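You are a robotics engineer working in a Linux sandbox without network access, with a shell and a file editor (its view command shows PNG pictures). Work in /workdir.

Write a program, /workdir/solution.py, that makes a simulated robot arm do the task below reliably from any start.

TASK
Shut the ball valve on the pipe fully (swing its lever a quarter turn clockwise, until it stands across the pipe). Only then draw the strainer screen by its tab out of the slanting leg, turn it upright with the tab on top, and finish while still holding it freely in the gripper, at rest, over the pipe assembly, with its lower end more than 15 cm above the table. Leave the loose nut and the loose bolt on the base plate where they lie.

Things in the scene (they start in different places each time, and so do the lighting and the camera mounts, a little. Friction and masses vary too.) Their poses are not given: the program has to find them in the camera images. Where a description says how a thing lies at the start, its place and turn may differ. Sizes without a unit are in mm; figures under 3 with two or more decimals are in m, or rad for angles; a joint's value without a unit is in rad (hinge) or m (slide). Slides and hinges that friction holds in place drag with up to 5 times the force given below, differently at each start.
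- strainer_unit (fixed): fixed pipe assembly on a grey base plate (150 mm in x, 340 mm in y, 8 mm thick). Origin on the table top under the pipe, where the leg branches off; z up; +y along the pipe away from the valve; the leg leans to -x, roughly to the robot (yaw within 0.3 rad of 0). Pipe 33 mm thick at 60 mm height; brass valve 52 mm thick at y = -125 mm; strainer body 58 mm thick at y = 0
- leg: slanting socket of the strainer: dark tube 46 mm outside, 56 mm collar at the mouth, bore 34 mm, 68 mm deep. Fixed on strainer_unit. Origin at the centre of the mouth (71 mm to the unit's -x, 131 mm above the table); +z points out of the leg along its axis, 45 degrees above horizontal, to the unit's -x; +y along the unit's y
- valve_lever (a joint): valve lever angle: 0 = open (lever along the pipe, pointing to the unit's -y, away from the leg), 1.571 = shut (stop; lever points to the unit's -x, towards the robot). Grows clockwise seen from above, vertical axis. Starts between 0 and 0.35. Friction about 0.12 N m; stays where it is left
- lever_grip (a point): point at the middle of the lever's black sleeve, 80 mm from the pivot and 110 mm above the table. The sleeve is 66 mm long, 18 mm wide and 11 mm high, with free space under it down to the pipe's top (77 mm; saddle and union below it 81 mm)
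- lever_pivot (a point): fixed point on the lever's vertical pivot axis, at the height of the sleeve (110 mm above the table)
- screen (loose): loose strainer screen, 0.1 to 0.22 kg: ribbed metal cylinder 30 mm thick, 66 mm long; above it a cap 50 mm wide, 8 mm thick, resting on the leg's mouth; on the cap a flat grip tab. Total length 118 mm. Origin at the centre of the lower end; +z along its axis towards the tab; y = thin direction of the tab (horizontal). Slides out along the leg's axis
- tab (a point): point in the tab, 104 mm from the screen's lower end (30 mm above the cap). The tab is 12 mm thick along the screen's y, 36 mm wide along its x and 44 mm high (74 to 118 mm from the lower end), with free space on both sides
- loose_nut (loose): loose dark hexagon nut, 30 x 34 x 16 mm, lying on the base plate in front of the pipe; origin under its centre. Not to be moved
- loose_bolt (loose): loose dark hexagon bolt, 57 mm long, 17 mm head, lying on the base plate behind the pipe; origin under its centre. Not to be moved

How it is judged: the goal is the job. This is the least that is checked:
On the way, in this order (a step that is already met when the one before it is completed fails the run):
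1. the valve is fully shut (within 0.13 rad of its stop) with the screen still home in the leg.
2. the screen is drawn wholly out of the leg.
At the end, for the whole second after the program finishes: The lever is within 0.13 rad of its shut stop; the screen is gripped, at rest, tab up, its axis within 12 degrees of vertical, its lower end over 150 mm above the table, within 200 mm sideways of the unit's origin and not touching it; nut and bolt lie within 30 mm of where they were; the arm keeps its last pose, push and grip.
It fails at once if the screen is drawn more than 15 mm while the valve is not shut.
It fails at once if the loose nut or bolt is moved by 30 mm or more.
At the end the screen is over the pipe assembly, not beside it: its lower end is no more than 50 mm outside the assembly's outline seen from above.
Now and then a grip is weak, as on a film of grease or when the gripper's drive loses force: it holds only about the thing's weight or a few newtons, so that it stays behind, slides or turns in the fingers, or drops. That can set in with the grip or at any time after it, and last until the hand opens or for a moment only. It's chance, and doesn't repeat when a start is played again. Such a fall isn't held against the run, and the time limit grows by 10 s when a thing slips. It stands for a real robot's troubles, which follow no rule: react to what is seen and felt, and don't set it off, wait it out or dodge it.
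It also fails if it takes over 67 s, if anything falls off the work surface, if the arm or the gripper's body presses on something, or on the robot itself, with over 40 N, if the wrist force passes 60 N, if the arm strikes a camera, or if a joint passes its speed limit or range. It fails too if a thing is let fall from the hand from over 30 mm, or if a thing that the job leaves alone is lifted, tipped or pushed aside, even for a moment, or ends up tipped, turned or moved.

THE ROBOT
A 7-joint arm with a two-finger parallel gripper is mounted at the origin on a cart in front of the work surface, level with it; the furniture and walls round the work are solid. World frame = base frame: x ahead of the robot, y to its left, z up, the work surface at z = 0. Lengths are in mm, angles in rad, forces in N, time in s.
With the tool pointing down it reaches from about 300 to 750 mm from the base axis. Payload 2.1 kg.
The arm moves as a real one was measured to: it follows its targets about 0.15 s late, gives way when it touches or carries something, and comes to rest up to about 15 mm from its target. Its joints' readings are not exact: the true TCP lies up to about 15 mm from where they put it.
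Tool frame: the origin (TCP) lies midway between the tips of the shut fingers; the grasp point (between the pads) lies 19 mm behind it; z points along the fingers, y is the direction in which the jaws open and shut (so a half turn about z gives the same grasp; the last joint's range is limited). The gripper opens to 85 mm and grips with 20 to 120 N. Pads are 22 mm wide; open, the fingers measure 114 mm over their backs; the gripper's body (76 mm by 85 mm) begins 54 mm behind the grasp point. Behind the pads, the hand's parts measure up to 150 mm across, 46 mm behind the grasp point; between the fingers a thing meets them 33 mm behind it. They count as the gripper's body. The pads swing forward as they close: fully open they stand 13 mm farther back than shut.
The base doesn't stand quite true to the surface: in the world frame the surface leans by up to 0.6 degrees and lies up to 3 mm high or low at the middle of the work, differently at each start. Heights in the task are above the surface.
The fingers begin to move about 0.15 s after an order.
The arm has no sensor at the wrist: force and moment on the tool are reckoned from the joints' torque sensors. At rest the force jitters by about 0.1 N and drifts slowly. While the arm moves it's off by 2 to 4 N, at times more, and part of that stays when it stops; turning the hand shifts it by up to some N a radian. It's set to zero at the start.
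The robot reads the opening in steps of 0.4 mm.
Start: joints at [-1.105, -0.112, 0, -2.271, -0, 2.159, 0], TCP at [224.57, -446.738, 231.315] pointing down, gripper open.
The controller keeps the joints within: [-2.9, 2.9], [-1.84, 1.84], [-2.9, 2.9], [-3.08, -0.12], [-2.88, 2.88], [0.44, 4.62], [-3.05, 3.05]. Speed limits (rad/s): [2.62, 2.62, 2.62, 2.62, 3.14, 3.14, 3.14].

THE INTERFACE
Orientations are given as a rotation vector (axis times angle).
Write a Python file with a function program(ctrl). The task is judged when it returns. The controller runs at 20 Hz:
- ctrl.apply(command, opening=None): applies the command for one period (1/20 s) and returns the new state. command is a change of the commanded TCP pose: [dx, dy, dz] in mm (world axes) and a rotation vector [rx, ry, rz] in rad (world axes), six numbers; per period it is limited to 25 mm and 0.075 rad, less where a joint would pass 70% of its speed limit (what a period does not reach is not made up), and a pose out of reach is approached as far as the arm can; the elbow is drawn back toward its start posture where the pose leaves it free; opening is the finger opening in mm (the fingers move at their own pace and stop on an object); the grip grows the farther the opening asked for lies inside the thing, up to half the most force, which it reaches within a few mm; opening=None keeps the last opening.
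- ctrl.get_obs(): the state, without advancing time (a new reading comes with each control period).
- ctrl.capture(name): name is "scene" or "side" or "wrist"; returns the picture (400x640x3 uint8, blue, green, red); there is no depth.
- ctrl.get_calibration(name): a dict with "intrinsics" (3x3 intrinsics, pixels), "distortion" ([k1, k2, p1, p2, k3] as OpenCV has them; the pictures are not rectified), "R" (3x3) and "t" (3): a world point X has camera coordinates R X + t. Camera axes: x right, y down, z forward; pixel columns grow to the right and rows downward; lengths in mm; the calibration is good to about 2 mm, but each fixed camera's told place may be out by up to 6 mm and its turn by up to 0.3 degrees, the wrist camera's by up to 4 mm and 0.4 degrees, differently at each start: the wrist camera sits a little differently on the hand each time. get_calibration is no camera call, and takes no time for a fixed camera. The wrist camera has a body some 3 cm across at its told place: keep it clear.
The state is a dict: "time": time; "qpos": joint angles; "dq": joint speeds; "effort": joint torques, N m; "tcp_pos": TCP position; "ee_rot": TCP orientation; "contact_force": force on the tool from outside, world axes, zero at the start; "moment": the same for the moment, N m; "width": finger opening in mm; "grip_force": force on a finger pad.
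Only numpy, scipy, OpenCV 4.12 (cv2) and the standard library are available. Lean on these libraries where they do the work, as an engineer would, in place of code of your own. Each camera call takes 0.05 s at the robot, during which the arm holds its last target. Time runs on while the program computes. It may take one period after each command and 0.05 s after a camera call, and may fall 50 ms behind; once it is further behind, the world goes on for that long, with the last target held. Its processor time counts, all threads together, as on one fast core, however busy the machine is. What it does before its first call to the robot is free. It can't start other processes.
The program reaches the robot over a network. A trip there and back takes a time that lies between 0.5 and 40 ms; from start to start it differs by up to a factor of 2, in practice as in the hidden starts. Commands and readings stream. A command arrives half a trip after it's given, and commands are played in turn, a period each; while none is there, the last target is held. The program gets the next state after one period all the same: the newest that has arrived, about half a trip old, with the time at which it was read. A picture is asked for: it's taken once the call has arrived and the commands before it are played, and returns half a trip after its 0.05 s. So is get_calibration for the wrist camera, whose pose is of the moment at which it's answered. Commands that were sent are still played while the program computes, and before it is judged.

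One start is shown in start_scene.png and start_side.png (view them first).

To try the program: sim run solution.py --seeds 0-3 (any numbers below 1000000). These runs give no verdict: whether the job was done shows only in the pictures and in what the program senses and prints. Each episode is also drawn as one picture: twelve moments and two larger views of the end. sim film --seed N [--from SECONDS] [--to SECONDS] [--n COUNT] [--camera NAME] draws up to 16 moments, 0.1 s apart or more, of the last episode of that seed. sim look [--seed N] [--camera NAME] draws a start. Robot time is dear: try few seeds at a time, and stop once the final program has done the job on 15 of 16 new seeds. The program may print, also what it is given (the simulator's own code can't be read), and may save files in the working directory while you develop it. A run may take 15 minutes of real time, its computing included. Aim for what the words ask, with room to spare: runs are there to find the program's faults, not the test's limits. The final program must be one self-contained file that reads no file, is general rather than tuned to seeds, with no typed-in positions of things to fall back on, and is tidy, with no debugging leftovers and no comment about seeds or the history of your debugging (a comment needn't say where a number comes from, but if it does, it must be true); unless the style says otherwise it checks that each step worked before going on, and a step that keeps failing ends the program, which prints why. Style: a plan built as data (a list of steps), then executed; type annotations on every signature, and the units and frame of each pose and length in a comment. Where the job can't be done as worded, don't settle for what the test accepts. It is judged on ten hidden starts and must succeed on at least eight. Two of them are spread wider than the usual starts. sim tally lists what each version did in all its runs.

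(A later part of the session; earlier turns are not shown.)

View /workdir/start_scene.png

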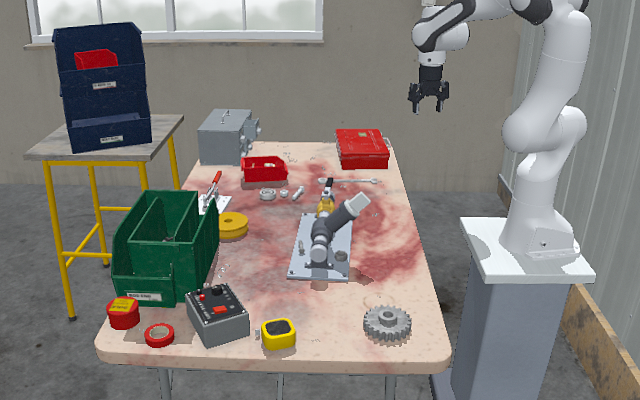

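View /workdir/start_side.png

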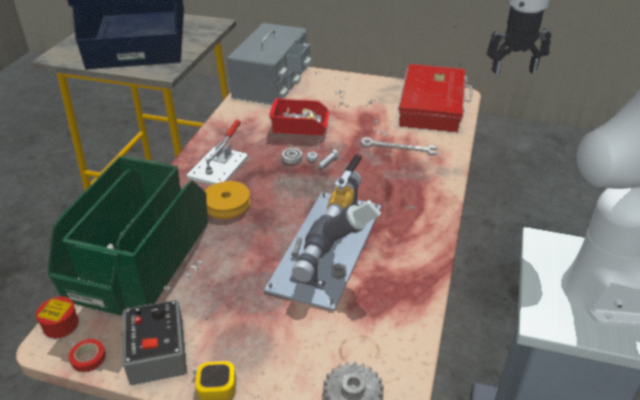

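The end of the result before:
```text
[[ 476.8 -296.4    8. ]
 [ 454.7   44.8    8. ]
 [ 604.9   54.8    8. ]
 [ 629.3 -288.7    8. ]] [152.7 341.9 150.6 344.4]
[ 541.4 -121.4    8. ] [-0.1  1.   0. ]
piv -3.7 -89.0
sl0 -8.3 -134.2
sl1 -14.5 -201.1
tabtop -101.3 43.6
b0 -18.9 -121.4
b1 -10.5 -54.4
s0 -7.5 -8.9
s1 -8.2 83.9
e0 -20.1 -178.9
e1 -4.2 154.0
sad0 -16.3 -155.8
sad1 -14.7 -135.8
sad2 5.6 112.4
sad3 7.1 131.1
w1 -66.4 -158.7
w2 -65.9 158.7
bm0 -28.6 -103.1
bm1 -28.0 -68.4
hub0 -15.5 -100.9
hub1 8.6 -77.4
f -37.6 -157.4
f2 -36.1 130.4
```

```bash
cd /workdir; mkdir -p src; cat > src/a_base.py <<'E'
"""Shut the ball valve, draw the strainer screen and hold it upright over the pipe.

Lengths are in mm, angles in rad, forces in N and times in s. A pose is a 4x4
matrix from a thing's own frame to its parent frame, which is the world unless
a comment names another. Frames:
  world   the robot's base, as the joint readings give it
  tool    origin at the TCP, z along the fingers, y along the jaws' travel
  unit    origin on the table under the leg's root, y along the pipe, z up
  lever   origin on the pivot at sleeve height, x along the lever, z up
  screen  origin at the lower end, z towards the tab, y across the tab
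"""
from __future__ import annotations

from collections import deque
from dataclasses import dataclass, field
from typing import Any, Callable, Sequence

import cv2
import numpy as np
from scipy.optimize import least_squares
from scipy.spatial.transform import Rotation

cv2.setNumThreads(1)

Array = np.ndarray
Vector = Sequence[float] | Array


class StepFailed(Exception):
    """A step did not have its effect; the message says what was seen or felt."""


# ------------------------------------------------------------------ geometry

def pose(position: Vector = (0, 0, 0), rotvec: Vector = (0, 0, 0)) -> Array:
    """Pose from a position (mm) and a rotation vector (rad), both in the parent frame."""
    result = np.eye(4)
    result[:3, :3] = cv2.Rodrigues(np.array(rotvec, float))[0]
    result[:3, 3] = position
    return result


def inverse(frame: Array) -> Array:
    return np.linalg.inv(frame)


def place(frame: Array, points: Vector) -> Array:
    """Points (mm) of a frame, expressed in its parent frame."""
    return np.asarray(points, float) @ frame[:3, :3].T + frame[:3, 3]


def difference(goal: Array, start: Array) -> Array:
    """Shift (mm) and turn (rad) from one pose to another, in their parent's axes."""
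    turn = Rotation.from_matrix(goal[:3, :3] @ start[:3, :3].T).as_rotvec()
    return np.r_[goal[:3, 3] - start[:3, 3], turn]


def shifted(start: Array, change: Vector) -> Array:
    """A pose after a shift (mm) and a turn (rad) in its parent's axes."""
    result = pose(start[:3, 3] + change[:3], change[3:])
    result[:3, :3] = result[:3, :3] @ start[:3, :3]
    return result


@dataclass(frozen=True)
class Solid:
    """A box, or a cylinder about its own z axis."""
    frame: Array        # pose of its centre in the frame of the body it belongs to
    half: Array         # half sizes, mm, own frame
    is_round: bool
    weight: float       # trust in its edges when fitting; 0 if it only hides or obstructs

    def outline(self, eye: Array, spacing: float) -> tuple[Array, Array]:
        """Edge points (mm) and their directions as seen from eye (mm); all in the body's frame."""
        points, directions, lines = [], [], []
        if self.is_round:
            radius, _, height = self.half
            turn = np.linspace(0, 2 * np.pi, int(2 * np.pi * radius / spacing), endpoint=False)
            cos, sin, zero = np.cos(turn), np.sin(turn), np.zeros_like(turn)
            for z in (-height, height):
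                points.append(np.c_[radius * cos, radius * sin, zero + z])
                directions.append(np.c_[-sin, cos, zero])
            x, y, _ = place(inverse(self.frame), eye)
            if np.hypot(x, y) > radius:
                spread = np.arccos(radius / np.hypot(x, y))
                for angle in np.arctan2(y, x) + np.array([-spread, spread]):
                    lines.append((radius * np.array([np.cos(angle), np.sin(angle), 0]), 2))
        else:
            lines = [(np.roll([0, a, b], axis) * self.half, axis)
                     for axis in range(3) for a in (-1, 1) for b in (-1, 1)]
        for middle, axis in lines:
            count = max(1, int(2 * self.half[axis] / spacing))
            along = ((np.arange(count) + 0.5) * 2 / count - 1) * self.half[axis]
            points.append(middle + np.outer(along, np.eye(3)[axis]))
            directions.append(np.tile(np.eye(3)[axis], (count, 1)))
        return place(self.frame, np.vstack(points)), np.vstack(directions) @ self.frame[:3, :3].T

    def hides(self, points: Array, eye: Array) -> Array:
        """Whether it lies between each point and the eye (mm, body's frame)."""
        to_own = inverse(self.frame)
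        start = place(to_own, points)
        ray = place(to_own, eye) - start + 1e-9
        half = self.half - 0.3
        low, high = (-half - start) / ray, (half - start) / ray
        enter, leave = np.minimum(low, high).max(1), np.maximum(low, high).min(1)
        if self.is_round:
            a = (ray[:, :2] ** 2).sum(1)
            b = (ray[:, :2] * start[:, :2]).sum(1)
            root = np.sqrt(np.maximum(b * b - a * ((start[:, :2] ** 2).sum(1) - half[0] ** 2), 0))
            enter, leave = np.maximum(enter, (-b - root) / a), np.minimum(leave, (-b + root) / a)
        return np.maximum(enter, 0) < np.minimum(leave, 1)

    def distance(self, points: Array) -> Array:
        """Signed distance (mm) of points (mm, body's frame) from its surface."""
        own = np.abs(place(inverse(self.frame), points))
        if self.is_round:
            beyond = np.c_[np.hypot(own[:, 0], own[:, 1]), own[:, 2]] - self.half[1:]
        else:
            beyond = own - self.half
        return np.linalg.norm(np.maximum(beyond, 0), axis=1) + np.minimum(beyond.max(1), 0)


Body = tuple[Array, Sequence[Solid]]    # world pose and shape


def box(centre: Vector, size: Vector, weight: float = 0.0) -> Solid:
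    """Box by its centre and full sizes (mm, body's frame)."""
    return Solid(pose(centre), np.array(size) / 2, False, weight)


def cylinder(frame: Array, start: float, end: float, width: float, weight: float = 0.0) -> Solid:
    """Cylinder of a width (mm) from start to end (mm) along the z axis of a pose in the body's frame."""
    return Solid(frame @ pose((0, 0, (start + end) / 2)),
                 np.array([width, width, end - start]) / 2, True, weight)


# ------------------------------------------------------- the things' shapes

PIPE = pose((0, 0, 60), (-np.pi / 2, 0, 0))     # unit frame; z along the pipe
LEG = pose((-71, 0, 131), (0, -np.pi / 4, 0))   # unit frame; at the mouth, z out of the leg
PIVOT = np.array([0.0, -125, 110])              # mm, unit frame
PLATE_CENTRE = np.array([0.0, -38, 4])          # mm, unit frame
PLATE_SIZE = np.array([150.0, 340, 8])          # mm, unit frame
SHUT = np.pi / 2                                # rad, lever angle at its stop
BODY_LENGTH = 66.0                              # mm, screen frame, lower end to cap
HOME = LEG @ pose((0, 0, -BODY_LENGTH))         # unit frame; the screen when home
DOWN = pose(rotvec=(np.pi, 0, 0))               # the tool pointing down a frame's z axis

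UNIT_SHAPE = (                                  # mm, unit frame
    box(PLATE_CENTRE, PLATE_SIZE, 1.0),
    cylinder(PIPE, -215, 115, 33, 0.5),
    cylinder(PIPE, -159, -91, 44, 0.5),         # valve ends
    cylinder(PIPE, -143, -107, 52, 0.5),        # valve
    cylinder(pose((0, -125, 0)), 60, 107, 22),  # valve stem
    cylinder(PIPE, -46, 46, 48, 0.5),           # strainer body's ends
    cylinder(PIPE, -30, 30, 58, 0.5),           # strainer body
    cylinder(PIPE, -217, -172, 42),             # saddle and union at either end
    cylinder(PIPE, 72, 118, 42),
    box((0, -182, 34), (44, 20, 52)),
    box((0, 82, 34), (44, 20, 52)),
    cylinder(LEG, -100, -14, 46, 0.5),
    cylinder(LEG, -14, 0, 56, 0.7),             # collar
)
LEVER_SHAPE = (                                 # mm, lever frame
    box((80, 0, 0), (66, 18, 11), 1.0),
    box((16, 0, 0), (62, 22, 6)),
)
SCREEN_SHAPE = (                                # mm, screen frame
    cylinder(pose(), 0, BODY_LENGTH, 30, 1.0),
    cylinder(pose(), BODY_LENGTH, 74, 50, 1.0),
    box((0, 0, 96), (36, 12, 44), 1.0),
)


def hand_shape(opening: float) -> tuple[Solid, ...]:
    """The hand at a finger opening (mm); mm, tool frame."""
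    back = 13 * (opening / 85) ** 2
    solids = [box((0, 0, -140), (76, 85, 134))]
    for side in (-1, 1):
        solids.append(box((0, side * (opening / 2 + 7), -back - 22), (24, 15, 46)))
        solids.append(box((0, side * (opening / 4 + 30), -back - 72), (36, 48, 56)))
    return tuple(solids)


def lever_pose(unit: Array, angle: float) -> Array:
    """World pose of the lever at an angle (rad) on a unit (world pose)."""
    return unit @ pose(PIVOT, (0, 0, -np.pi / 2 - angle))

E
cat > src/b_vision.py <<'E'

# -------------------------------------------------------------------- vision

@dataclass(frozen=True)
class View:
    """A picture with its camera, and the hand as it stood then."""
    image: Array        # blue, green, red; float
    intrinsics: Array   # pixels
    distortion: Array
    camera: Array       # world pose of the camera
    hand: Body

    def project(self, points: Array) -> Array:
        """Pixels of world points (mm)."""
        x, y, z = place(inverse(self.camera), points).T
        x, y = x / np.maximum(z, 1), y / np.maximum(z, 1)
        k1, k2, p1, p2, k3 = self.distortion
        r2 = np.minimum(x * x + y * y, 1.5)
        radial = 1 + r2 * (k1 + r2 * (k2 + r2 * k3))
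        bent = np.c_[x * radial + 2 * p1 * x * y + p2 * (r2 + 2 * x * x),
                     y * radial + 2 * p2 * x * y + p1 * (r2 + 2 * y * y)]
        return bent @ self.intrinsics[:2, :2].T + self.intrinsics[:2, 2]

    def sees(self, points: Array, bodies: Sequence[Body]) -> Array:
        """Whether world points (mm) are in the picture and hidden by no body, nor by the hand."""
        pixels = self.project(points)
        seen = ((pixels > 4) & (pixels < np.array(self.image.shape[1::-1]) - 5)).all(1)
        for frame, shape in (*bodies, self.hand):
            to_body = inverse(frame)
            own, eye = place(to_body, points), place(to_body, self.camera[:3, 3])
            for solid in shape:
                seen &= ~solid.hides(own, eye)
        return seen


def sample(image: Array, pixels: Array) -> Array:
    """Interpolated values at a 2-D array of pixels."""
    return cv2.remap(image, pixels.astype(np.float32), None, cv2.INTER_LINEAR,
                     borderMode=cv2.BORDER_REPLICATE)


def greyness(image: Array) -> Array:
    """1 for steel and grey paint, lit or shaded, falling to 0 for the warm table."""
    warmth = (image[..., 2] - image[..., 0]) / (image.sum(-1) + 10)
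    return np.clip((0.07 - warmth) / 0.08, 0, 1)


def brassiness(image: Array) -> Array:
    """1 for brass, lit or shaded, and 0 for other colours."""
    blue, green, red = cv2.split(image)
    yellow = (np.minimum(green, red) - blue) / (np.maximum(green, red) + 10)
    return np.clip((yellow - 0.2) / 0.1, 0, 1)


def search_unit(views: Sequence[View], centre: Vector, reach: float) -> tuple[Array, float]:
    """World pose of the unit within reach (mm) of centre (x, y; mm, world), and a score up to 1.

    The pictures are laid flat at the heights of the plate and of the valve, and
    matched with a grey rectangle and a brass spot at each yaw.
    """
    cell, span = 4.0, 240.0     # mm: grid step, half size of the templates
    steps = np.arange(-(reach + span), reach + span + 1, cell)
    x, y = np.meshgrid(centre[0] + steps, centre[1] + steps)

    def flat(feature: Callable[[Array], Array], height: float) -> Array:
        points = np.c_[x.ravel(), y.ravel(), np.full(x.size, height)]
        return np.mean([feature(sample(view.image, view.project(points).reshape(*x.shape, 2)))
                        for view in views], 0)

    grey, brass = flat(greyness, PLATE_SIZE[2]), flat(brassiness, 68.0)
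    u, v = np.meshgrid(*[np.arange(-span, span + 1, cell)] * 2)
    best = (-np.inf, pose())
    for yaw in np.arange(-0.6, 0.61, 0.04):
        across, along = u * np.cos(yaw) + v * np.sin(yaw), v * np.cos(yaw) - u * np.sin(yaw)
        outside = np.maximum(abs(across) - PLATE_SIZE[0] / 2, abs(along - PLATE_CENTRE[1]) - PLATE_SIZE[1] / 2)
        inner, outer = (outside < 0) & (outside > -14), (outside > 0) & (outside < 14)
        spot = (abs(across) < 22) & (abs(along - PIVOT[1]) < 32)
        plate = inner / inner.sum() - outer / outer.sum()
        score = (0.75 * cv2.matchTemplate(grey, plate.astype(np.float32), cv2.TM_CCORR)
                 + 0.25 * cv2.matchTemplate(brass, (spot / spot.sum()).astype(np.float32), cv2.TM_CCORR))
        _, top, _, (column, row) = cv2.minMaxLoc(score)
        if top > best[0]:
            best = (top, pose((centre[0] - reach + cell * column, centre[1] - reach + cell * row, 0), (0, 0, yaw)))
    return best[1], best[0]


def search_lever(view: View, unit: Array) -> tuple[float, float]:
    """Lever angle (rad) at which the sleeve is darkest against its flanks, and that contrast (up to 1)."""
    angles = np.arange(-0.15, SHUT + 0.2, 0.02)
    probes = np.array([(x, y, 5.0) for y in (-4, 0, 4, -17, 17) for x in range(54, 110, 6)])  # mm, lever frame
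    points = np.vstack([place(lever_pose(unit, angle), probes) for angle in angles])
    bright = sample(view.image, view.project(points).reshape(len(angles), -1, 2)).max(-1)
    bright = np.minimum(bright, 120).reshape(len(angles), 5, -1)
    sleeve, flanks = bright[:, :3].mean((1, 2)), bright[:, 3:].mean((1, 2))
    contrast = (flanks - sleeve) / flanks
    return float(angles[contrast.argmax()]), float(contrast.max())


@dataclass(frozen=True)
class Edges:
    """Model edge points of one body in one view, and where the picture has them."""
    view: View
    body: int           # index of the body in the model
    points: Array       # mm, body's frame
    normals: Array      # unit vectors in the picture
    found: Array        # pixels
    weights: Array      # 0 where no edge was found

    def misfit(self, bodies: Sequence[Body]) -> Array:
        """Distance (pixels) of each model point from its edge in the picture."""
        pixels = self.view.project(place(bodies[self.body][0], self.points))
        return ((pixels - self.found) * self.normals).sum(1)


def match_edges(view: View, bodies: Sequence[Body], index: int, reach: float) -> Edges | None:
    """Look up to reach (pixels) to either side of a body's visible edges for edges in the picture."""
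    frame, shape = bodies[index]
    eye = place(inverse(frame), view.camera[:3, 3])
    parts = [(*solid.outline(eye, 4.0), solid.weight) for solid in shape if solid.weight]
    if not parts:
        return None
    points, directions = (np.vstack([part[i] for part in parts]) for i in (0, 1))
    weights = np.concatenate([np.full(len(part[0]), part[2]) for part in parts])
    seen = view.sees(place(frame, points), bodies)
    if not seen.any():
        return None
    points, directions, weights = points[seen], directions[seen], weights[seen]
    pixels = view.project(place(frame, points))
    tangents = view.project(place(frame, points + directions)) - pixels
    tangents /= np.linalg.norm(tangents, axis=1, keepdims=True) + 1e-9
    normals = tangents[:, ::-1] * (1, -1)
    offsets = np.arange(-reach - 1.5, reach + 1.6, 0.5)
    rungs = pixels[:, None] + offsets[:, None] * normals[:, None]
    profile = np.mean([sample(view.image, rungs + along * tangents[:, None]) for along in (-1.5, 0, 1.5)], 0)
    step = np.linalg.norm(profile[:, 4:] - profile[:, :-4], axis=-1)
    before, here, after = step[:, :-2], step[:, 1:-1], step[:, 2:]
    offsets = offsets[3:-3]
    strength = np.where((here >= before) & (here > after) & (here > 7), here / (here + 20), 0)
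    best = (strength * np.exp(-0.7 * (offsets / reach) ** 2)).argmax(1)
    at = (np.arange(len(best)), best)
    peak = 0.25 * (after[at] - before[at]) / np.maximum(2 * here[at] - before[at] - after[at], 1e-3)
    found = pixels + (offsets[best] + np.clip(peak, -0.25, 0.25))[:, None] * normals
    return Edges(view, index, points, normals, found, weights * strength[at])


def fit_model(views: Sequence[View], model: Callable[[Array], Sequence[Body]], spread: Vector,
              reaches: Sequence[float] = (7, 4, 2.5, 2)) -> tuple[Array, Array]:
    """Fit a model's parameters, which are near zero within spread, to the edges in the pictures.

    Returns the parameters and, for each body, the share of its visible edge points that fit.
    """
    spread = np.array(spread, float)
    values = np.zeros(len(spread))
    for reach in reaches:
        bodies = model(values)
        matches = [edges for view in views for index in range(len(bodies))
                   if (edges := match_edges(view, bodies, index, reach))]

        def residuals(trial: Array) -> Array:
            moved = model(trial)
            misfits = [np.sqrt(edges.weights) * np.arcsinh(edges.misfit(moved) * 5 / reach) for edges in matches]
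            return np.concatenate([*misfits, 2 * trial / spread])

        values = least_squares(residuals, values, x_scale=spread, loss="soft_l1", max_nfev=6).x
    bodies = model(values)
    fitting, total = np.zeros(len(bodies)), np.zeros(len(bodies))
    for edges in matches:
        fitting[edges.body] += ((abs(edges.misfit(bodies)) < 1.2) & (edges.weights > 0)).sum()
        total[edges.body] += len(edges.points)
    return values, fitting / np.maximum(total, 10)

E
cat > dv.py <<'E'
import numpy as np,cv2,pickle
def mk(S,rec):
    n,im,c,o=rec
    cam=np.eye(4);cam[:3,:3]=c['R'];cam[:3,3]=c['t']
    return S.View(im.astype(np.float32),c['intrinsics'],c['distortion'],np.linalg.inv(cam),(S.pose(o['tcp_pos'],o['ee_rot']),S.hand_shape(o['width'])))
def draw(S,v,bodies,k=2,hand=False):
    im=cv2.resize(v.image.astype(np.uint8),None,fx=k,fy=k,interpolation=cv2.INTER_CUBIC)
    for f,sh in list(bodies)+([v.hand] if hand else []):
        for s in sh:
            p,_=s.outline(S.place(S.inverse(f),v.camera[:3,3]),3.)
            p=S.place(f,p);p=p[v.sees(p,bodies)]
            if len(p):
              for u in v.project(p): cv2.circle(im,tuple(np.round((u+.5)*k-.5).astype(int)),1,(0,255,0) if s.weight else (255,100,0),-1)
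    return im
E
cat src/a_base.py src/b_vision.py > vis.py; cat > t1.py <<'E'
import vis as S,time
from dv import *
np.set_printoptions(precision=3,suppress=True,linewidth=150)
out=[]
for i in range(3):
    R=pickle.load(open(f'd/p1_{i}.pkl','rb'))[0];V=[mk(S,r) for r in R]
    t=time.time();U,sc=S.search_unit(V[:2],(550,0),320);print('coarse',S.difference(U,np.eye(4)),sc,time.time()-t)
    row=[]
    for j in (3,7):
        v=V[j]
        t=time.time();U2,sc=S.search_unit([v],U[:2,3],40);a,cs=S.search_lever(v,U2);print('wr',S.difference(U2,np.eye(4)),sc,a,cs,time.time()-t)
        def model(x):
            u=U2@S.pose(x[:3],x[3:6]);return [(u,S.UNIT_SHAPE),(S.lever_pose(u,a+x[6]),S.LEVER_SHAPE),(u@S.HOME@S.pose(rotvec=(0,0,x[7])),S.SCREEN_SHAPE)]
        t=time.time();x,q=S.fit_model([v],model,[10,10,10,.02,.02,.05,.1,.1]);print(x,q,S.difference(model(x)[0][0],np.eye(4)),time.time()-t)
        row.append(draw(S,v,model(x),3 if i==0 else 1.5,True))
    if i==0: cv2.imwrite('v.png',np.vstack([row[0][150:900,:1400],row[1][50:850,:1400]]))
    else: out.append(np.hstack(row))
cv2.imwrite('v2.png',np.vstack(out))
E
python3 t1.py
```

View /workdir/v.png

View /workdir/v2.png

```text
coarse [526.   -68.     0.     0.     0.     0.04] 0.6653618812561035 0.10793948173522949
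wr [538.   -84.     0.     0.     0.     0.08] 0.7311777472496033 0.18999999999999986 0.5243757367134094 0.06771612167358398
[-0.018  0.831  2.407 -0.007 -0.018 -0.012 -0.063  0.021] [0.715 0.593 0.548] [537.916 -83.173   2.407  -0.006  -0.018   0.068] 0.12066149711608887
wr [530.   -80.     0.     0.     0.     0.08] 0.6083253622055054 0.12999999999999987 0.525771975517273 0.06540083885192871
[ 0.062  1.58   5.986 -0.014 -0.022 -0.015  0.116 -0.009] [0.727 0.375 0.714] [529.935 -78.42    5.986  -0.013  -0.022   0.065] 0.11299657821655273
coarse [606.   176.     0.     0.     0.     0.28] 0.5779919028282166 0.09315967559814453
wr [618.   160.     0.     0.     0.     0.28] 0.6174519062042236 0.049999999999999906 0.5699096322059631 0.06326007843017578
[ 1.379  2.508 -1.02  -0.01  -0.009  0.008  0.    -0.038] [0.758 0.    0.736] [618.632 162.791  -1.02   -0.009  -0.01    0.288] 0.09264087677001953
wr [610.   164.     0.     0.     0.     0.28] 0.5499035716056824 -0.050000000000000044 0.5378962159156799 0.060829877853393555
[ 3.379  1.197  1.193 -0.014  0.002  0.006  0.219  0.046] [0.675 0.619 0.835] [612.916 166.085   1.193  -0.014  -0.      0.286] 0.11500287055969238
coarse [682.   140.     0.     0.     0.    -0.24] 0.5714303255081177 0.08856010437011719
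wr [694.   120.     0.     0.     0.    -0.24] 0.6515313386917114 0.3899999999999997 0.586662232875824 0.059593915939331055
[ 2.017 -0.553  3.408  0.013 -0.029  0.001  0.    -0.006] [0.696 0.    0.929] [695.827 118.983   3.408   0.009  -0.031  -0.239] 0.0929722785949707
wr [686.   124.     0.     0.     0.    -0.24] 0.6262724995613098 0.2499999999999998 0.4447631537914276 0.0595393180847168
[ 2.551  0.764  3.446  0.002 -0.008  0.012  0.055 -0.097] [0.666 0.682 0.721] [688.659 124.136   3.446   0.001  -0.008  -0.228] 0.10788965225219727
```

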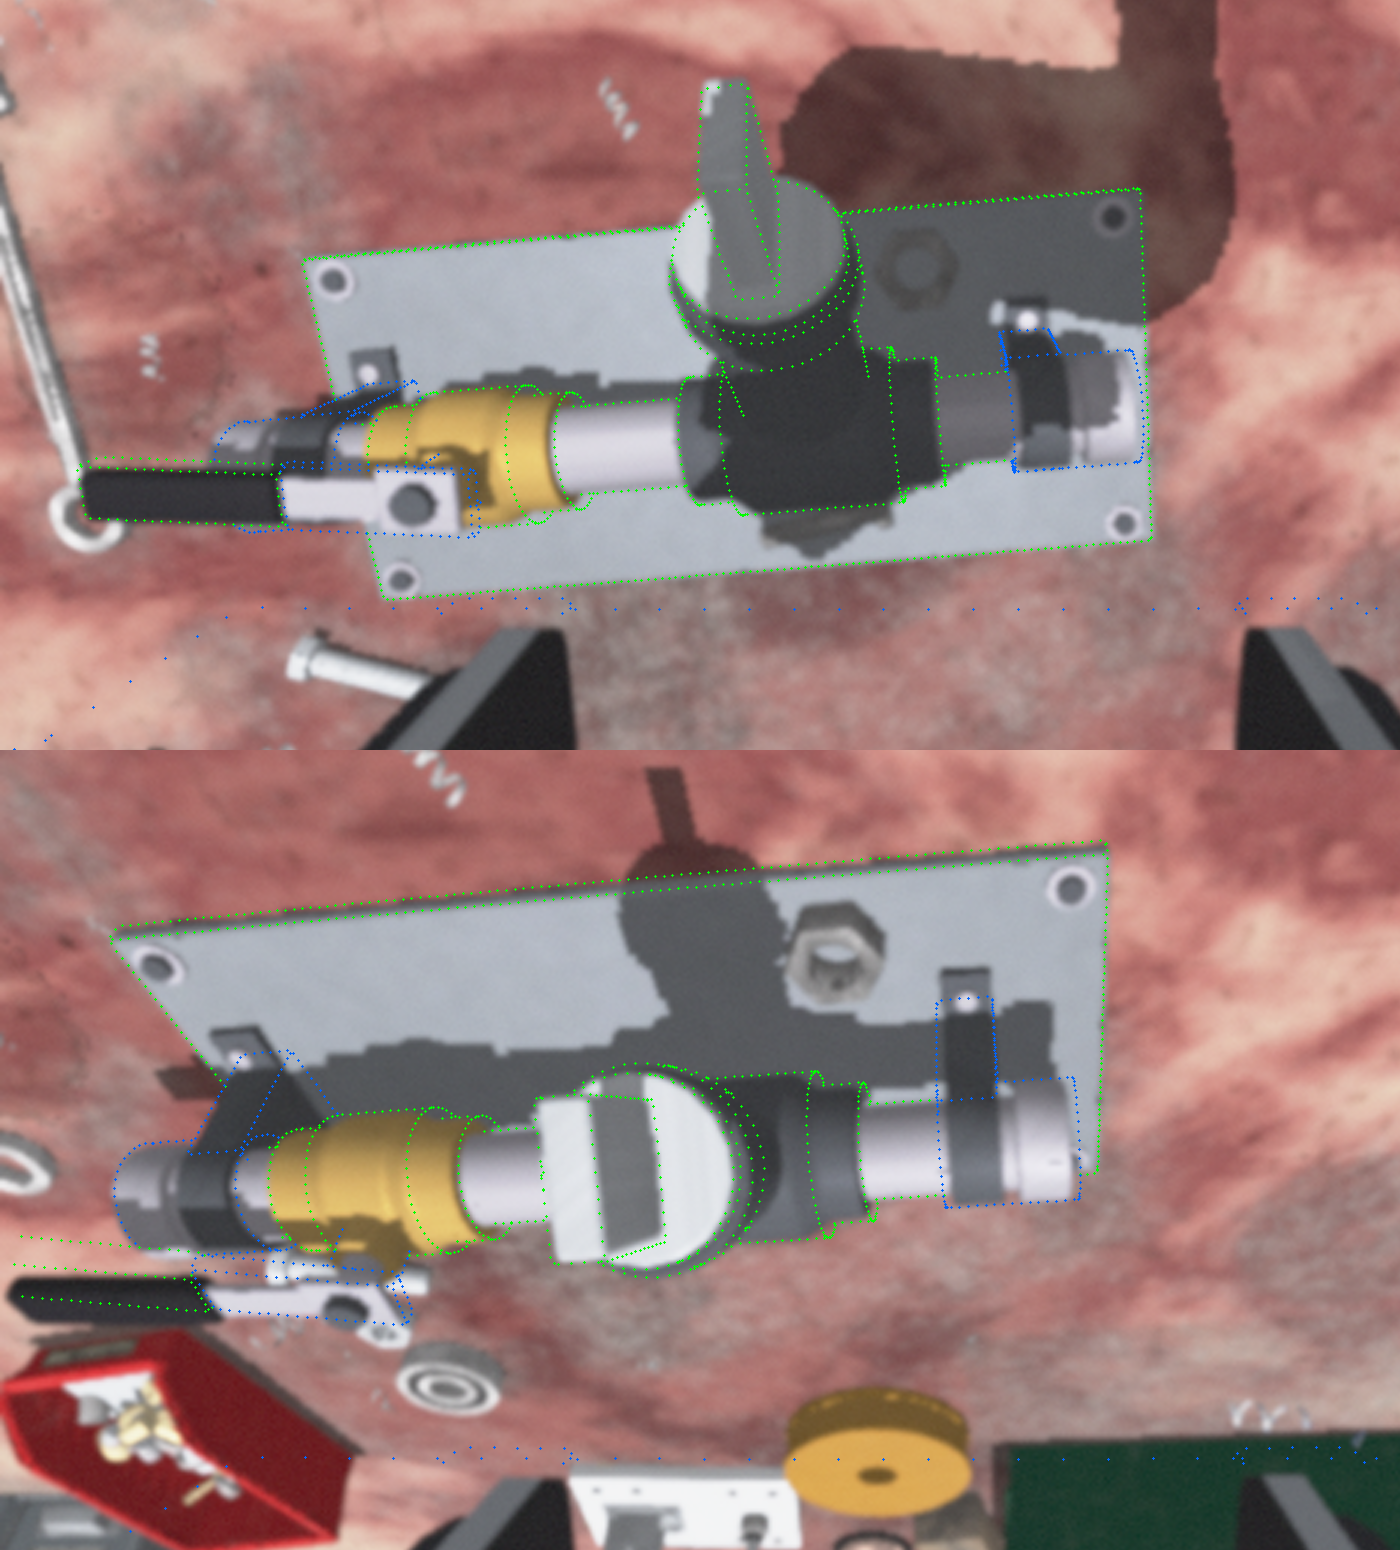

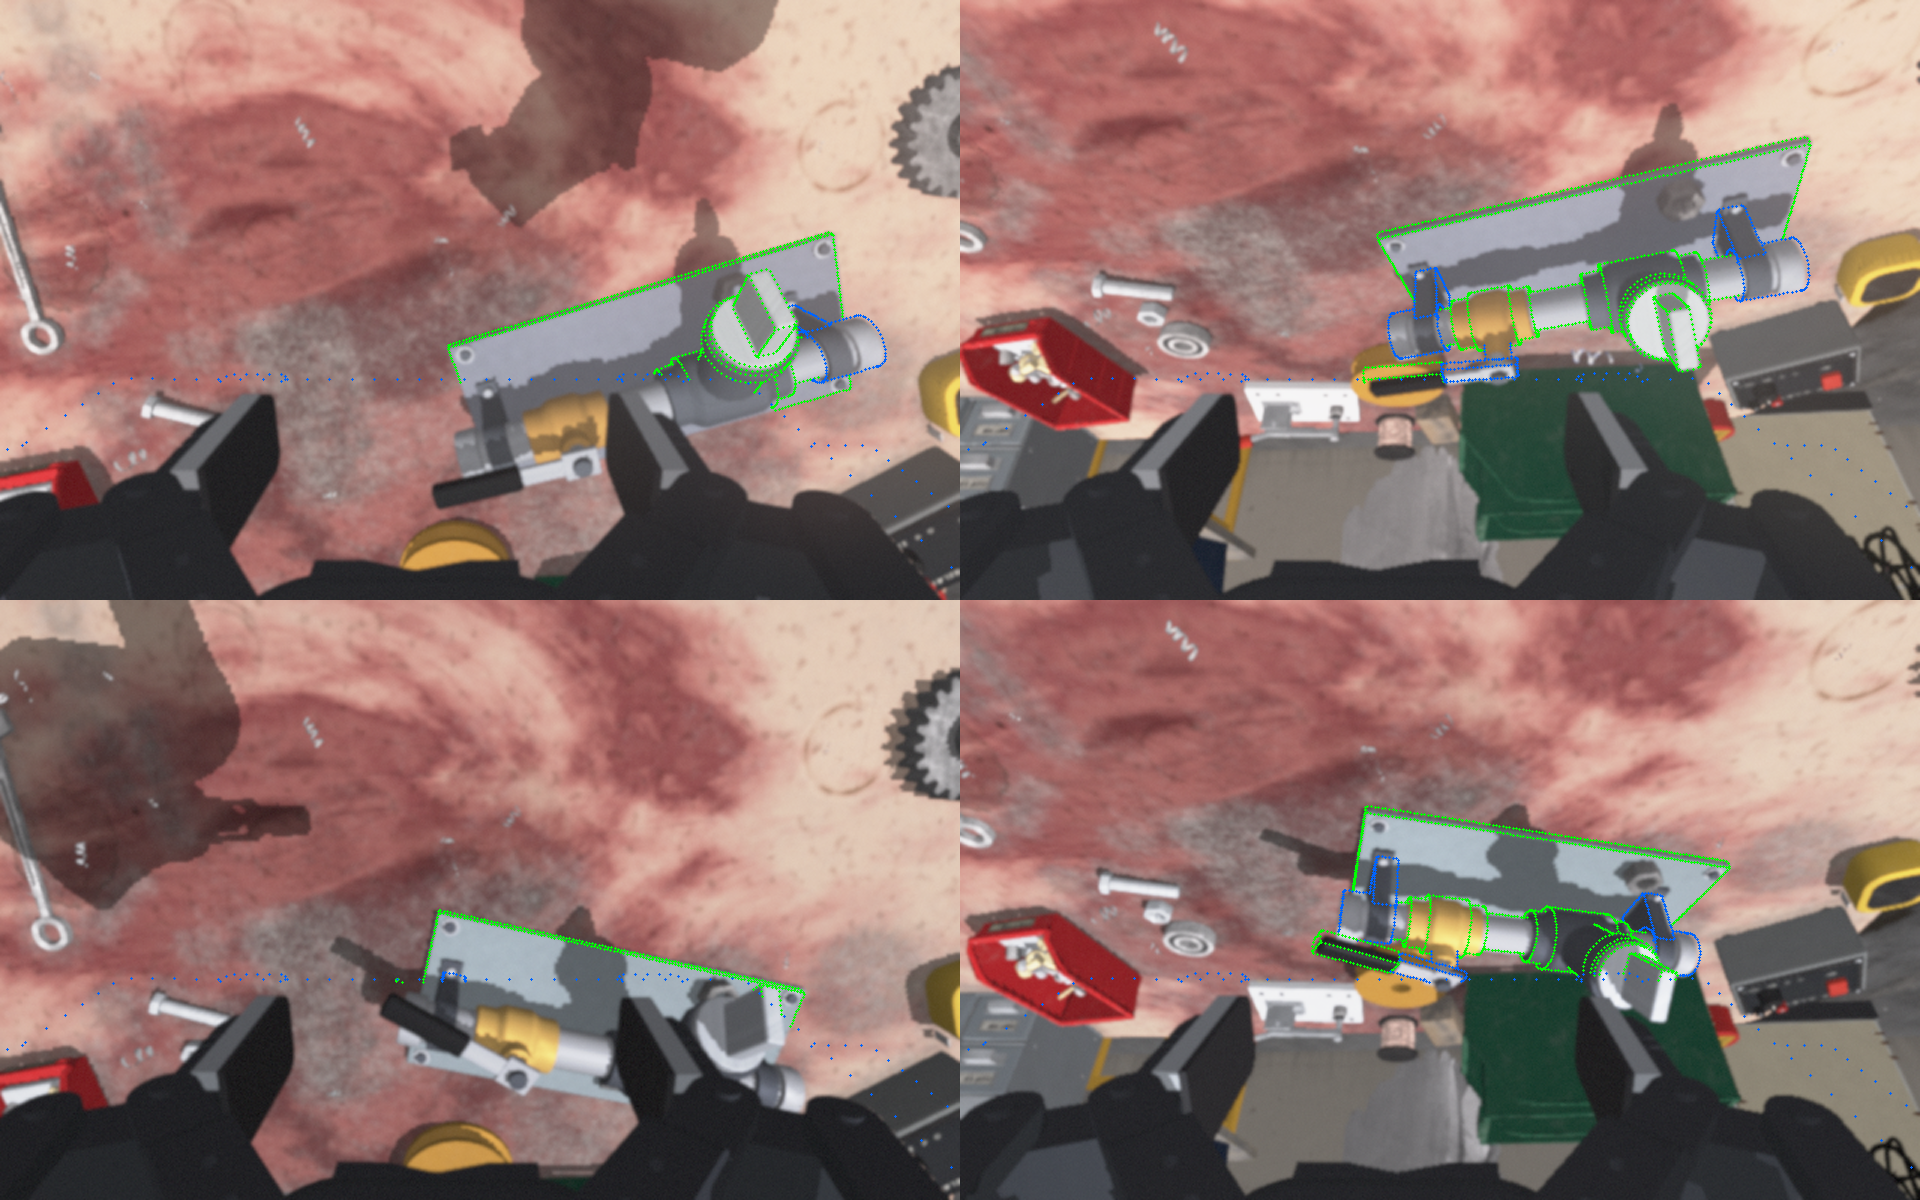

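```bash
cd /workdir; python3 - <<'E'
s=open('src/a_base.py').read()
s=s.replace('''    """The hand at a finger opening (mm); mm, tool frame."""''','''    """The hand as it blocks a camera's view, at a finger opening (mm); mm, tool frame."""''')
s=s.replace("solids = [box((0, 0, -140), (76, 85, 134))]","solids = [box((0, 0, -160), (72, 85, 100)), box((0, 0, -95), (30, 85, 40))]")
s=s.replace("-back - 72), (36, 48, 56)))","-back - 70), (28, 48, 52)))")
s=s.replace("cylinder(PIPE, -159, -91, 44, 0.5), ","cylinder(PIPE, -159, -91, 43, 0.5), ").replace("cylinder(PIPE, -46, 46, 48, 0.5), ","cylinder(PIPE, -46, 46, 46, 0.5), ")
open('src/a_base.py','w').write(s)
E
cat > src/c_arm.py <<'E'

# ----------------------------------------------------------------------- arm

PERIOD = 0.05           # s
GRASP = pose((0, 0, -19))   # tool frame; the point between the pads
LINKS = ((0, 333, 0), (0, 0, -1), (0, 316, 1), (82.5, 0, 1),    # modified Denavit-Hartenberg:
         (-82.5, 384, -1), (0, 0, 1), (88, 0, 1))               # a (mm), d (mm), alpha (quarter turns)
FLANGE_TO_TCP = 280.4   # mm, along the last joint's axis
JOINT_LOW = np.array([-2.9, -1.84, -2.9, -3.08, -2.88, 0.44, -3.05])    # rad
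JOINT_HIGH = np.array([2.9, 1.84, 2.9, -0.55, 2.88, 4.62, 3.05])        # rad; joint 4 short of a straight elbow


def forward(joints: Array) -> tuple[Array, Array]:
    """World pose of the tool, and its Jacobian (mm and rad per rad, world axes)."""
    frame, origins, axes = np.eye(4), [], []
    for (a, d, twist), angle in zip(LINKS, joints):
        c, s, ct = np.cos(angle), np.sin(angle), 1 - abs(twist)
        frame = frame @ np.array([[c, -s, 0, a], [s * ct, c * ct, -twist, -twist * d],
                                  [s * twist, c * twist, ct, ct * d], [0, 0, 0, 1]])
        origins.append(frame[:3, 3])
        axes.append(frame[:3, 2])
    frame = frame @ pose((0, 0, FLANGE_TO_TCP))
    return frame, np.c_[np.cross(axes, frame[:3, 3] - origins), axes].T


class Arm:
    """Moves the hand along a reference pose and trims away the arm's own tracking error."""

    TRIM = 0.12         # share of the tracking error made up in a period
    LAG = 4             # periods by which the arm trails its target
    MOST_FORCE = 28.0   # N; any move stops at this push

    def __init__(self, ctrl: Any) -> None:
        self.ctrl = ctrl
        self.state = ctrl.get_obs()
        self.posture = np.array(self.state["qpos"])             # rad
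        self.trail = deque([self.pose] * self.LAG, self.LAG)    # recent reference poses, world
        self.tare = np.zeros(3)                                 # N, world axes

    @property
    def pose(self) -> Array:
        """Measured world pose of the tool."""
        return pose(self.state["tcp_pos"], self.state["ee_rot"])

    @property
    def reference(self) -> Array:
        """World pose the tool is asked to have."""
        return self.trail[-1]

    @property
    def force(self) -> Array:
        """Force on the tool (N, world axes) since the last zero_force."""
        return self.state["contact_force"] - self.tare

    def zero_force(self) -> None:
        self.tare = np.array(self.state["contact_force"])

    def anchor(self) -> None:
        """Take the pose the tool has now as its reference."""
        self.trail.extend([self.pose] * self.LAG)

    def advance(self, reference: Array, opening: float | None = None, trim: bool = True) -> None:
        """One period towards a world pose, with a finger opening (mm)."""
        command = difference(reference, self.reference)
        if trim:
            error = difference(self.trail[0], self.pose)
            most = np.repeat([12.0, 0.08], 3)   # mm, rad
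            command += self.TRIM * np.clip(error, -most, most)
        self.trail.append(reference)
        self.state = self.ctrl.apply(command, opening)

    def hold(self, duration: float, opening: float | None = None) -> None:
        """Keep the last target for a duration (s), with a finger opening (mm)."""
        for _ in range(round(duration / PERIOD)):
            self.advance(self.reference, opening, trim=False)

    def settle(self, tolerance: float = 1.5) -> None:
        """Close in on the reference to a tolerance (mm), then come to rest."""
        for _ in range(24):
            error = difference(self.reference, self.pose)
            if np.linalg.norm(error * np.repeat([1, 100], 3)) < tolerance and abs(self.state["dq"]).max() < 0.05:
                break
            self.advance(self.reference)
        self.hold(0.1)

    def path(self, goals: Sequence[Array], speed: float, about: Array = np.eye(4)) -> list[Array]:
        """World tool poses, one a period, through goals with rounded corners.

        speed is the peak (mm/s) of the pose `about` (tool frame), which moves in straight lines.
        """
        knots = [goal @ about for goal in (self.reference, *goals)]
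        legs = [difference(end, start) for start, end in zip(knots, knots[1:])]
        times = np.cumsum([0] + [max(np.linalg.norm(leg[:3]) / speed, np.linalg.norm(leg[3:]) / 1.0, 1e-3)
                                 for leg in legs])
        count = int((1.5 * times[-1] + 0.25) / PERIOD) + 1
        phase = np.arange(1, count + 1) / count
        progress = times[-1] * phase ** 2 * (3 - 2 * phase)
        shares = np.clip((progress[:, None] - times[:-1]) / np.diff(times), 0, 1)
        shares = np.vstack([np.zeros((4, len(legs))), shares, np.ones((4, len(legs)))])
        shares = np.mean([shares[i:len(shares) - 4 + i] for i in range(5)], 0)
        result = []
        for row in shares:
            frame = knots[0]
            for share, leg in zip(row, legs):
                frame = shifted(frame, share * leg)
            result.append(frame @ inverse(about))
        return result

    def move(self, *goals: Array, speed: float = 300.0, opening: float | None = None,
             about: Array = np.eye(4), most_force: float = MOST_FORCE) -> None:
        """Move through world poses (see path); back off and fail on a push over most_force (N)."""
        path = self.path(goals, speed, about)
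        for index, reference in enumerate(path):
            self.advance(reference, opening)
            if np.linalg.norm(self.force) > most_force:
                felt = np.linalg.norm(self.force)
                for earlier in path[max(0, index - 10):index][::-1]:
                    self.advance(earlier, trim=False)
                raise StepFailed(f"the hand met something ({felt:.0f} N)")

    def look(self, camera: str) -> View:
        image = self.ctrl.capture(camera)
        calibration = self.ctrl.get_calibration(camera)
        self.state = self.ctrl.get_obs()
        to_camera = np.eye(4)
        to_camera[:3, :3], to_camera[:3, 3] = calibration["R"], calibration["t"]
        return View(cv2.GaussianBlur(image.astype(np.float32), (3, 3), 0.5), np.array(calibration["intrinsics"]),
                    np.array(calibration["distortion"]), inverse(to_camera),
                    (self.pose, hand_shape(self.state["width"])))

    def joint_margin(self, goals: Sequence[Array]) -> float:
        """Least room (rad) to a joint limit on the way through world poses; negative if out of reach."""
        joints, margin = np.array(self.state["qpos"]), np.inf
        scale = np.repeat([1 / 400, 1], 3)
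        for goal in goals:
            for _ in range(20):
                frame, jacobian = forward(joints)
                error, jacobian = difference(goal, frame) * scale, jacobian * scale[:, None]
                size = np.linalg.norm(error)
                if size < 0.02:
                    break
                solver = np.linalg.pinv(jacobian)
                drift = 0.3 * (self.posture - joints)
                joints = joints + solver @ (error * min(1, 0.3 / size) - jacobian @ drift) + drift
                margin = min(margin, (joints - JOINT_LOW).min(), (JOINT_HIGH - joints).min())
                if margin < 0:
                    return margin
            else:
                return -1.0
        return margin

E
cat > src/d_job.py <<'E'

# ----------------------------------------------------------------- the steps

SURVEY = pose((-20, -55, 270)) @ DOWN       # unit frame; tool pose with the whole unit in the wrist picture
TAB = pose((0, 0, 104))                     # screen frame; where the pads take the tab
DRAWN = HOME @ pose((0, 0, BODY_LENGTH + 18))   # unit frame; the screen clear of the mouth
RAISED = pose((-80, 0, 185), (0, -0.5, 0))  # unit frame; the screen on its way up
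UPRIGHT = pose((-30, 0, 200))               # unit frame; the screen at the end
STAND_OFF = pose((0, 0, -55))               # tool frame; from a grasp back to its approach
OPEN = 55.0                                 # mm, finger opening round the tab


@dataclass
class Job:
    """The arm and what is known of the scene."""
    arm: Arm
    unit: Array = field(default_factory=pose)       # world pose
    screen: Array = field(default_factory=pose)     # world pose, while it is not held
    held: Array = field(default_factory=pose)       # tool frame; the screen, while it is held
    lever: float = 0.0                              # rad

    def fixtures(self) -> list[Body]:
        return [(self.unit, UNIT_SHAPE), (lever_pose(self.unit, self.lever), LEVER_SHAPE)]


def fit_assembly(job: Job, view: View) -> None:
    """Refine the poses of the unit and of the screen in its leg from a wrist picture."""
    start = job.unit

    def model(values: Array) -> list[Body]:
        unit = start @ pose(values[:3], values[3:6])
        screen = unit @ LEG @ pose(values[6:9], (0, 0, values[9])) @ pose((0, 0, -BODY_LENGTH))
        return [(unit, UNIT_SHAPE), (screen, SCREEN_SHAPE), (lever_pose(unit, job.lever), LEVER_OUTLINE)]

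    values, shares = fit_model([view], model, (10, 10, 10, 0.02, 0.02, 0.05, 1, 1, 0.5, 0.1), (10, 6, 3, 2))
    dbg('fit',view,model(values),values,shares)
    if shares[0] < 0.4 or shares[1] < 0.3:
        raise StepFailed(f"the assembly does not match the picture (edges fit {shares[0]:.0%}, screen {shares[1]:.0%})")
    (job.unit, _), (job.screen, _), _ = model(values)


def measure_lever(job: Job, view: View) -> None:
    angle, contrast = search_lever(view, job.unit)
    if contrast < 0.2:
        raise StepFailed("the lever's sleeve is not seen")
    values, sh = fit_model([view], lambda v: [(lever_pose(job.unit, angle + v[0]), LEVER_SHAPE)], (0.05,), (3, 2))
    job.lever = angle + values[0]
    dbg('lever',view,job.fixtures(),angle,contrast,job.lever,sh)


def find_assembly(job: Job) -> None:
    job.unit, score = search_unit([job.arm.look("scene"), job.arm.look("side")], (580, 0), 340)
    print('coarse',difference(job.unit,pose()),score)
    if score < 0.3:
        raise StepFailed(f"no pipe assembly is seen (score {score:.2f})")


def survey_assembly(job: Job) -> None:
    arm = job.arm
    arm.move(job.unit @ SURVEY, speed=380, opening=85)
    arm.settle(8)
    view = arm.look("wrist")
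    job.unit, score = search_unit([view], job.unit[:2, 3], 48)
    job.lever, _ = search_lever(view, job.unit)
    fit_assembly(job, view)
    measure_lever(job, view)


def shut_valve(job: Job) -> None:
    """Sweep the lever round to its stop with the shut fingers, then look at it."""
    arm = job.arm
    radius = 88.0       # mm from the pivot

    def beside(angle: float, gap: float, height: float = -13.0) -> Array:
        """World tool pose at a gap (mm) behind the lever's middle line and a height (mm) over it."""
        point = place(lever_pose(pose(), angle), (radius, gap, height))
        return job.unit @ pose(point) @ DOWN

    arm.move(beside(job.lever, 42, 110), beside(job.lever, 42, 35), opening=0)
    arm.zero_force()
    arm.move(beside(job.lever, 42), speed=120, most_force=14)
    arm.settle(3)
    arm.zero_force()
    gap, angle = 42.0, job.lever
    while angle < SHUT + 0.45:
        gap = max(23.0, gap - 2.0)
        angle += 0.035 if angle < SHUT - 0.15 else 0.012
        arm.advance(beside(angle, gap), trim=angle < SHUT - 0.3)
        push = arm.force @ lever_pose(job.unit, angle)[:3, 1]
        if angle>1.3: print(round(angle,2),round(push,1),place(inverse(job.unit),arm.pose[:3,3]))
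        if push > 16 or np.linalg.norm(arm.force) > arm.MOST_FORCE:
            break
    reached = min(angle, SHUT)
    arm.move(beside(reached, 40), beside(reached, 40, 110), job.unit @ SURVEY, most_force=38)
    arm.hold(0.05, 85)
    arm.settle(8)
    view = arm.look("wrist")
    job.lever, _ = search_lever(view, job.unit)
    fit_assembly(job, view)
    measure_lever(job, view)
    if job.lever < SHUT - 0.06:
        raise StepFailed(f"the lever stands {SHUT - job.lever:.2f} rad short of its stop")


def tab_grasp(slant: float) -> Array:
    """Screen-frame tool pose on the tab, slanted (rad) from the screen's axis towards its +x."""
    return TAB @ pose(rotvec=(0, slant, 0)) @ DOWN @ inverse(GRASP)


def grip_tab(job: Job) -> None:
    """Take the tab at the slant that suits the arm's reach, after a second look from close by."""
    arm = job.arm

    def margin(slant: float) -> float:
        return arm.joint_margin([job.unit @ screen @ tab_grasp(slant) for screen in (HOME, DRAWN, UPRIGHT)])

    print([(s,round(margin(s),2)) for s in (0.35, 0.5, 0.2, 0.65,0)])
    grasp = tab_grasp(max((0.35, 0.5, 0.2, 0.65), key=lambda slant: min(margin(slant), 0.3)))
    arm.move(job.screen @ grasp @ STAND_OFF, opening=OPEN)
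    arm.settle(4)
    fit_assembly(job, arm.look("wrist"))
    arm.zero_force()
    arm.move(job.screen @ grasp, speed=100, most_force=14)
    arm.settle()
    arm.zero_force()
    print('pre',difference(arm.reference,arm.pose),arm.state['time'])
    arm.look('wrist')
    job.held = inverse(arm.pose) @ job.screen
    arm.hold(0.8, 0)
    print('grip',arm.state['width'],arm.state['grip_force'],arm.force,difference(arm.reference,arm.pose))
    for n in ('wrist','scene','side'): dbg('held',arm.look(n),[(arm.pose@job.held,SCREEN_SHAPE)]+job.fixtures())


def draw_screen(job: Job) -> None:
    arm = job.arm
    arm.anchor()
    axis = (job.unit @ LEG)[:3, 2]
    for d in (30,54):
        arm.move(shifted(arm.reference, np.r_[axis * d, 0, 0, 0]), speed=100)
        arm.hold(.2)
        print('draw',arm.state['width'],arm.state['grip_force'],arm.force,difference(arm.reference,arm.pose))
        for n in ('wrist','scene','side'): dbg('held',arm.look(n),[(arm.pose@job.held,SCREEN_SHAPE)]+job.fixtures())


def turn_upright(job: Job) -> None:
    arm = job.arm
    arm.move(*(job.unit @ screen @ inverse(job.held) for screen in (RAISED, UPRIGHT)), speed=200, about=job.held)
    arm.settle(3)
    print('end',arm.state['width'],arm.state['grip_force'],arm.force,difference(arm.reference,arm.pose))
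    for n in ('wrist','scene','side'): dbg('held',arm.look(n),[(arm.pose@job.held,SCREEN_SHAPE)]+job.fixtures())


def program(ctrl: Any) -> None:
    job = Job(Arm(ctrl))
    for step in (find_assembly, survey_assembly, shut_valve, grip_tab, draw_screen, turn_upright):
        step(job)
        print(step.__name__, job.arm.state['time'], job.arm.state['qpos'])
E
python3 - <<'E'
s=open('/workdir/src/a_base.py').read()
s=s.replace('''SCREEN_SHAPE = (''','''LEVER_OUTLINE = (box((49, 0, 0), (128, 22, 11)),)   # mm, lever frame; hides but is not fitted
SCREEN_SHAPE = (''')
open('/workdir/src/a_base.py','w').write(s)
E
cat > src/z_dev.py <<'E'

import pickle,os,traceback
np.set_printoptions(precision=3,suppress=True,linewidth=170)
DBG=[];LOG=[];SHOTS=[]
def dbg(tag,view,bodies,*a):
    DBG.append((tag,len(SHOTS)-1,[(f,[(s.frame,s.half,s.is_round,s.weight) for s in sh]) for f,sh in bodies]))
    if a: print(tag,*a)
class Rec:
    def __init__(s,c): s.c=c
    def apply(s,cmd,op=None):
        o=s.c.apply(cmd,op);LOG.append((np.array(cmd),op,o));return o
    def get_obs(s): return s.c.get_obs()
    def capture(s,n): s.im=s.c.capture(n);return s.im
    def get_calibration(s,n):
        c=s.c.get_calibration(n);SHOTS.append((n,s.im,c,s.c.get_obs()));return c
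_program=program
def program(ctrl):
    try: _program(Rec(ctrl))
    except Exception: print(traceback.format_exc())
    finally:
        name='d/r_%08x.pkl'%(int(SHOTS[0][1].sum())*1000%2**24*256+int.from_bytes(os.urandom(1),'big'))
        pickle.dump((SHOTS,LOG,DBG),open(name,'wb'));print(name)
E
cat > build.sh <<'E'
cd /workdir; cat src/[a-y]_*.py > solution.py; cat solution.py src/z_dev.py > dev.py
E
cat > show.py <<'E'
import dev as S,sys
from dv import *
ims=[]
for f in sys.argv[2:]:
  SH,LOG,DBG=pickle.load(open(f,'rb'))
  for tag,i,b in DBG:
    if tag not in sys.argv[1].split(','): continue
    v=mk(S,SH[i]);b=[(fr,[S.Solid(*s) for s in sh]) for fr,sh in b]
    if SH[i][0]=='wrist': im=draw(S,v,b,1.5)[:600,160:800]
    else:
        im=draw(S,v,b,4);c=(v.project(b[0][0][None,:3,3])[0]*4).astype(int);im=cv2.getRectSubPix(im,(640,600),(float(c[0]),float(c[1])))
    cv2.putText(im,f"{tag} {SH[i][3]['time']:.1f}",(5,20),0,.7,(0,255,255),2);ims.append(im)
while len(ims)%3: ims.append(ims[0]*0)
cv2.imwrite('v.png',np.vstack([np.hstack(ims[i:i+3]) for i in range(0,len(ims),3)]))
E
sh build.sh; sim run dev.py --seeds 3
```

```text
seed 3: ran (14.73 s, 0.41 s of it while the program computed)
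  peaks (forces smoothed over 0.04 s; joint_speed as a share of its limit): {'wrist_N': 21.22, 'joint_speed': 0.26}
  printed:
    coarse [528.   -68.     0.     0.     0.     0.04] 0.6821072101593018
    find_assembly 0.1333 [-1.105 -0.108  0.    -2.27  -0.     2.159 -0.   ]
    fit [-1.315  0.074  0.428 -0.004 -0.023  0.026 -2.313  0.671 -0.401  0.006] [0.704 0.738 0.   ]
    lever 0.14999999999999983 0.4627065658569336 0.1178330367569819 [0.559]
    survey_assembly 3.8417 [-0.434 -0.078  0.191 -2.122  0.016  2.032 -0.291]
    1.31 2.4 [ -72.868 -178.505   99.738]
    1.34 2.4 [ -74.642 -176.125   99.835]
    1.38 2.4 [ -76.361 -173.637   99.94 ]
    1.41 1.9 [ -78.072 -171.096  100.055]
    1.45 2.8 [ -79.76  -168.497  100.156]
    1.46 2.8 [ -81.378 -165.822  100.274]
    1.47 2.7 [ -82.953 -163.095  100.351]
    1.48 3.1 [ -84.366 -160.554  100.504]
    1.5 2.1 [ -85.602 -158.485  100.693]
    1.51 2.4 [ -86.652 -156.987  100.888]
    1.52 2.8 [ -87.53  -155.972  101.057]
    1.53 2.9 [ -88.23  -155.203  101.166]
    1.54 3.0 [ -88.737 -154.492  101.237]
    1.56 2.9 [ -89.097 -153.778  101.277]
    1.57 2.8 [ -89.37  -152.952  101.288]
    1.58 2.9 [ -89.597 -151.999  101.271]
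    1.59 3.1 [ -89.788 -151.002  101.289]
    1.6 3.0 [ -89.993 -149.979  101.315]
    1.62 3.0 [ -90.255 -148.926  101.315]
    1.63 3.0 [ -90.534 -147.882  101.327]
    1.64 3.1 [ -90.816 -146.832  101.34 ]
    1.65 2.9 [ -91.086 -145.835  101.355]
    1.66 2.9 [ -91.274 -144.921  101.379]
    1.68 2.6 [ -91.42  -144.021  101.391]
    1.69 3.7 [ -91.541 -143.109  101.412]
    1.7 6.1 [ -91.47  -142.921  101.443]
    1.71 6.1 [ -91.45  -142.947  101.41 ]
    1.72 6.9 [ -91.459 -142.9    101.471]
    1.74 7.0 [ -91.462 -142.879  101.439]
    1.75 8.3 [ -91.427 -142.81   101.472]
    1.76 8.8 [ -91.444 -142.745  101.466]
    1.77 9.8 [ -91.399 -142.686  101.491]
    1.78 10.1 [ -91.382 -142.624  101.512]
    1.8 10.8 [ -91.359 -142.555  101.516]
    1.81 11.7 [ -91.348 -142.517  101.549]
    1.82 12.6 [ -91.328 -142.433  101.55 ]
    1.83 13.4 [ -91.315 -142.371  101.557]
    1.84 14.2 [ -91.303 -142.311  101.567]
    1.86 15.1 [ -91.271 -142.248  101.591]
    1.87 15.9 [ -91.26  -142.21   101.613]
    1.88 16.4 [ -91.237 -142.133  101.625]
    fit [-0.453  0.147 -0.014  0.     0.002  0.001 -2.428  0.926 -0.153 -0.014] [0.71  0.762 0.   ]
    Traceback (most recent call last):
      File "/workdir/dev.py", line 686, in program
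        try: _program(Rec(ctrl))
             ~~~~~~~~^^^^^^^^^^^
      File "/workdir/dev.py", line 667, in program
        step(job)
        ~~~~^^^^^
      File "/workdir/dev.py", line 611, in shut_valve
        measure_lever(job, view)
        ~~~~~~~~~~~~~^^^^^^^^^^^
      File "/workdir/dev.py", line 556, in measure_lever
        raise StepFailed("the lever's sleeve is not seen")
    program.StepFailed: the lever's sleeve is not seen
    
    d/r_a7d58828.pkl
seed 3 drawn, picture: /workdir/pics/film_5_3.png
1 run
```

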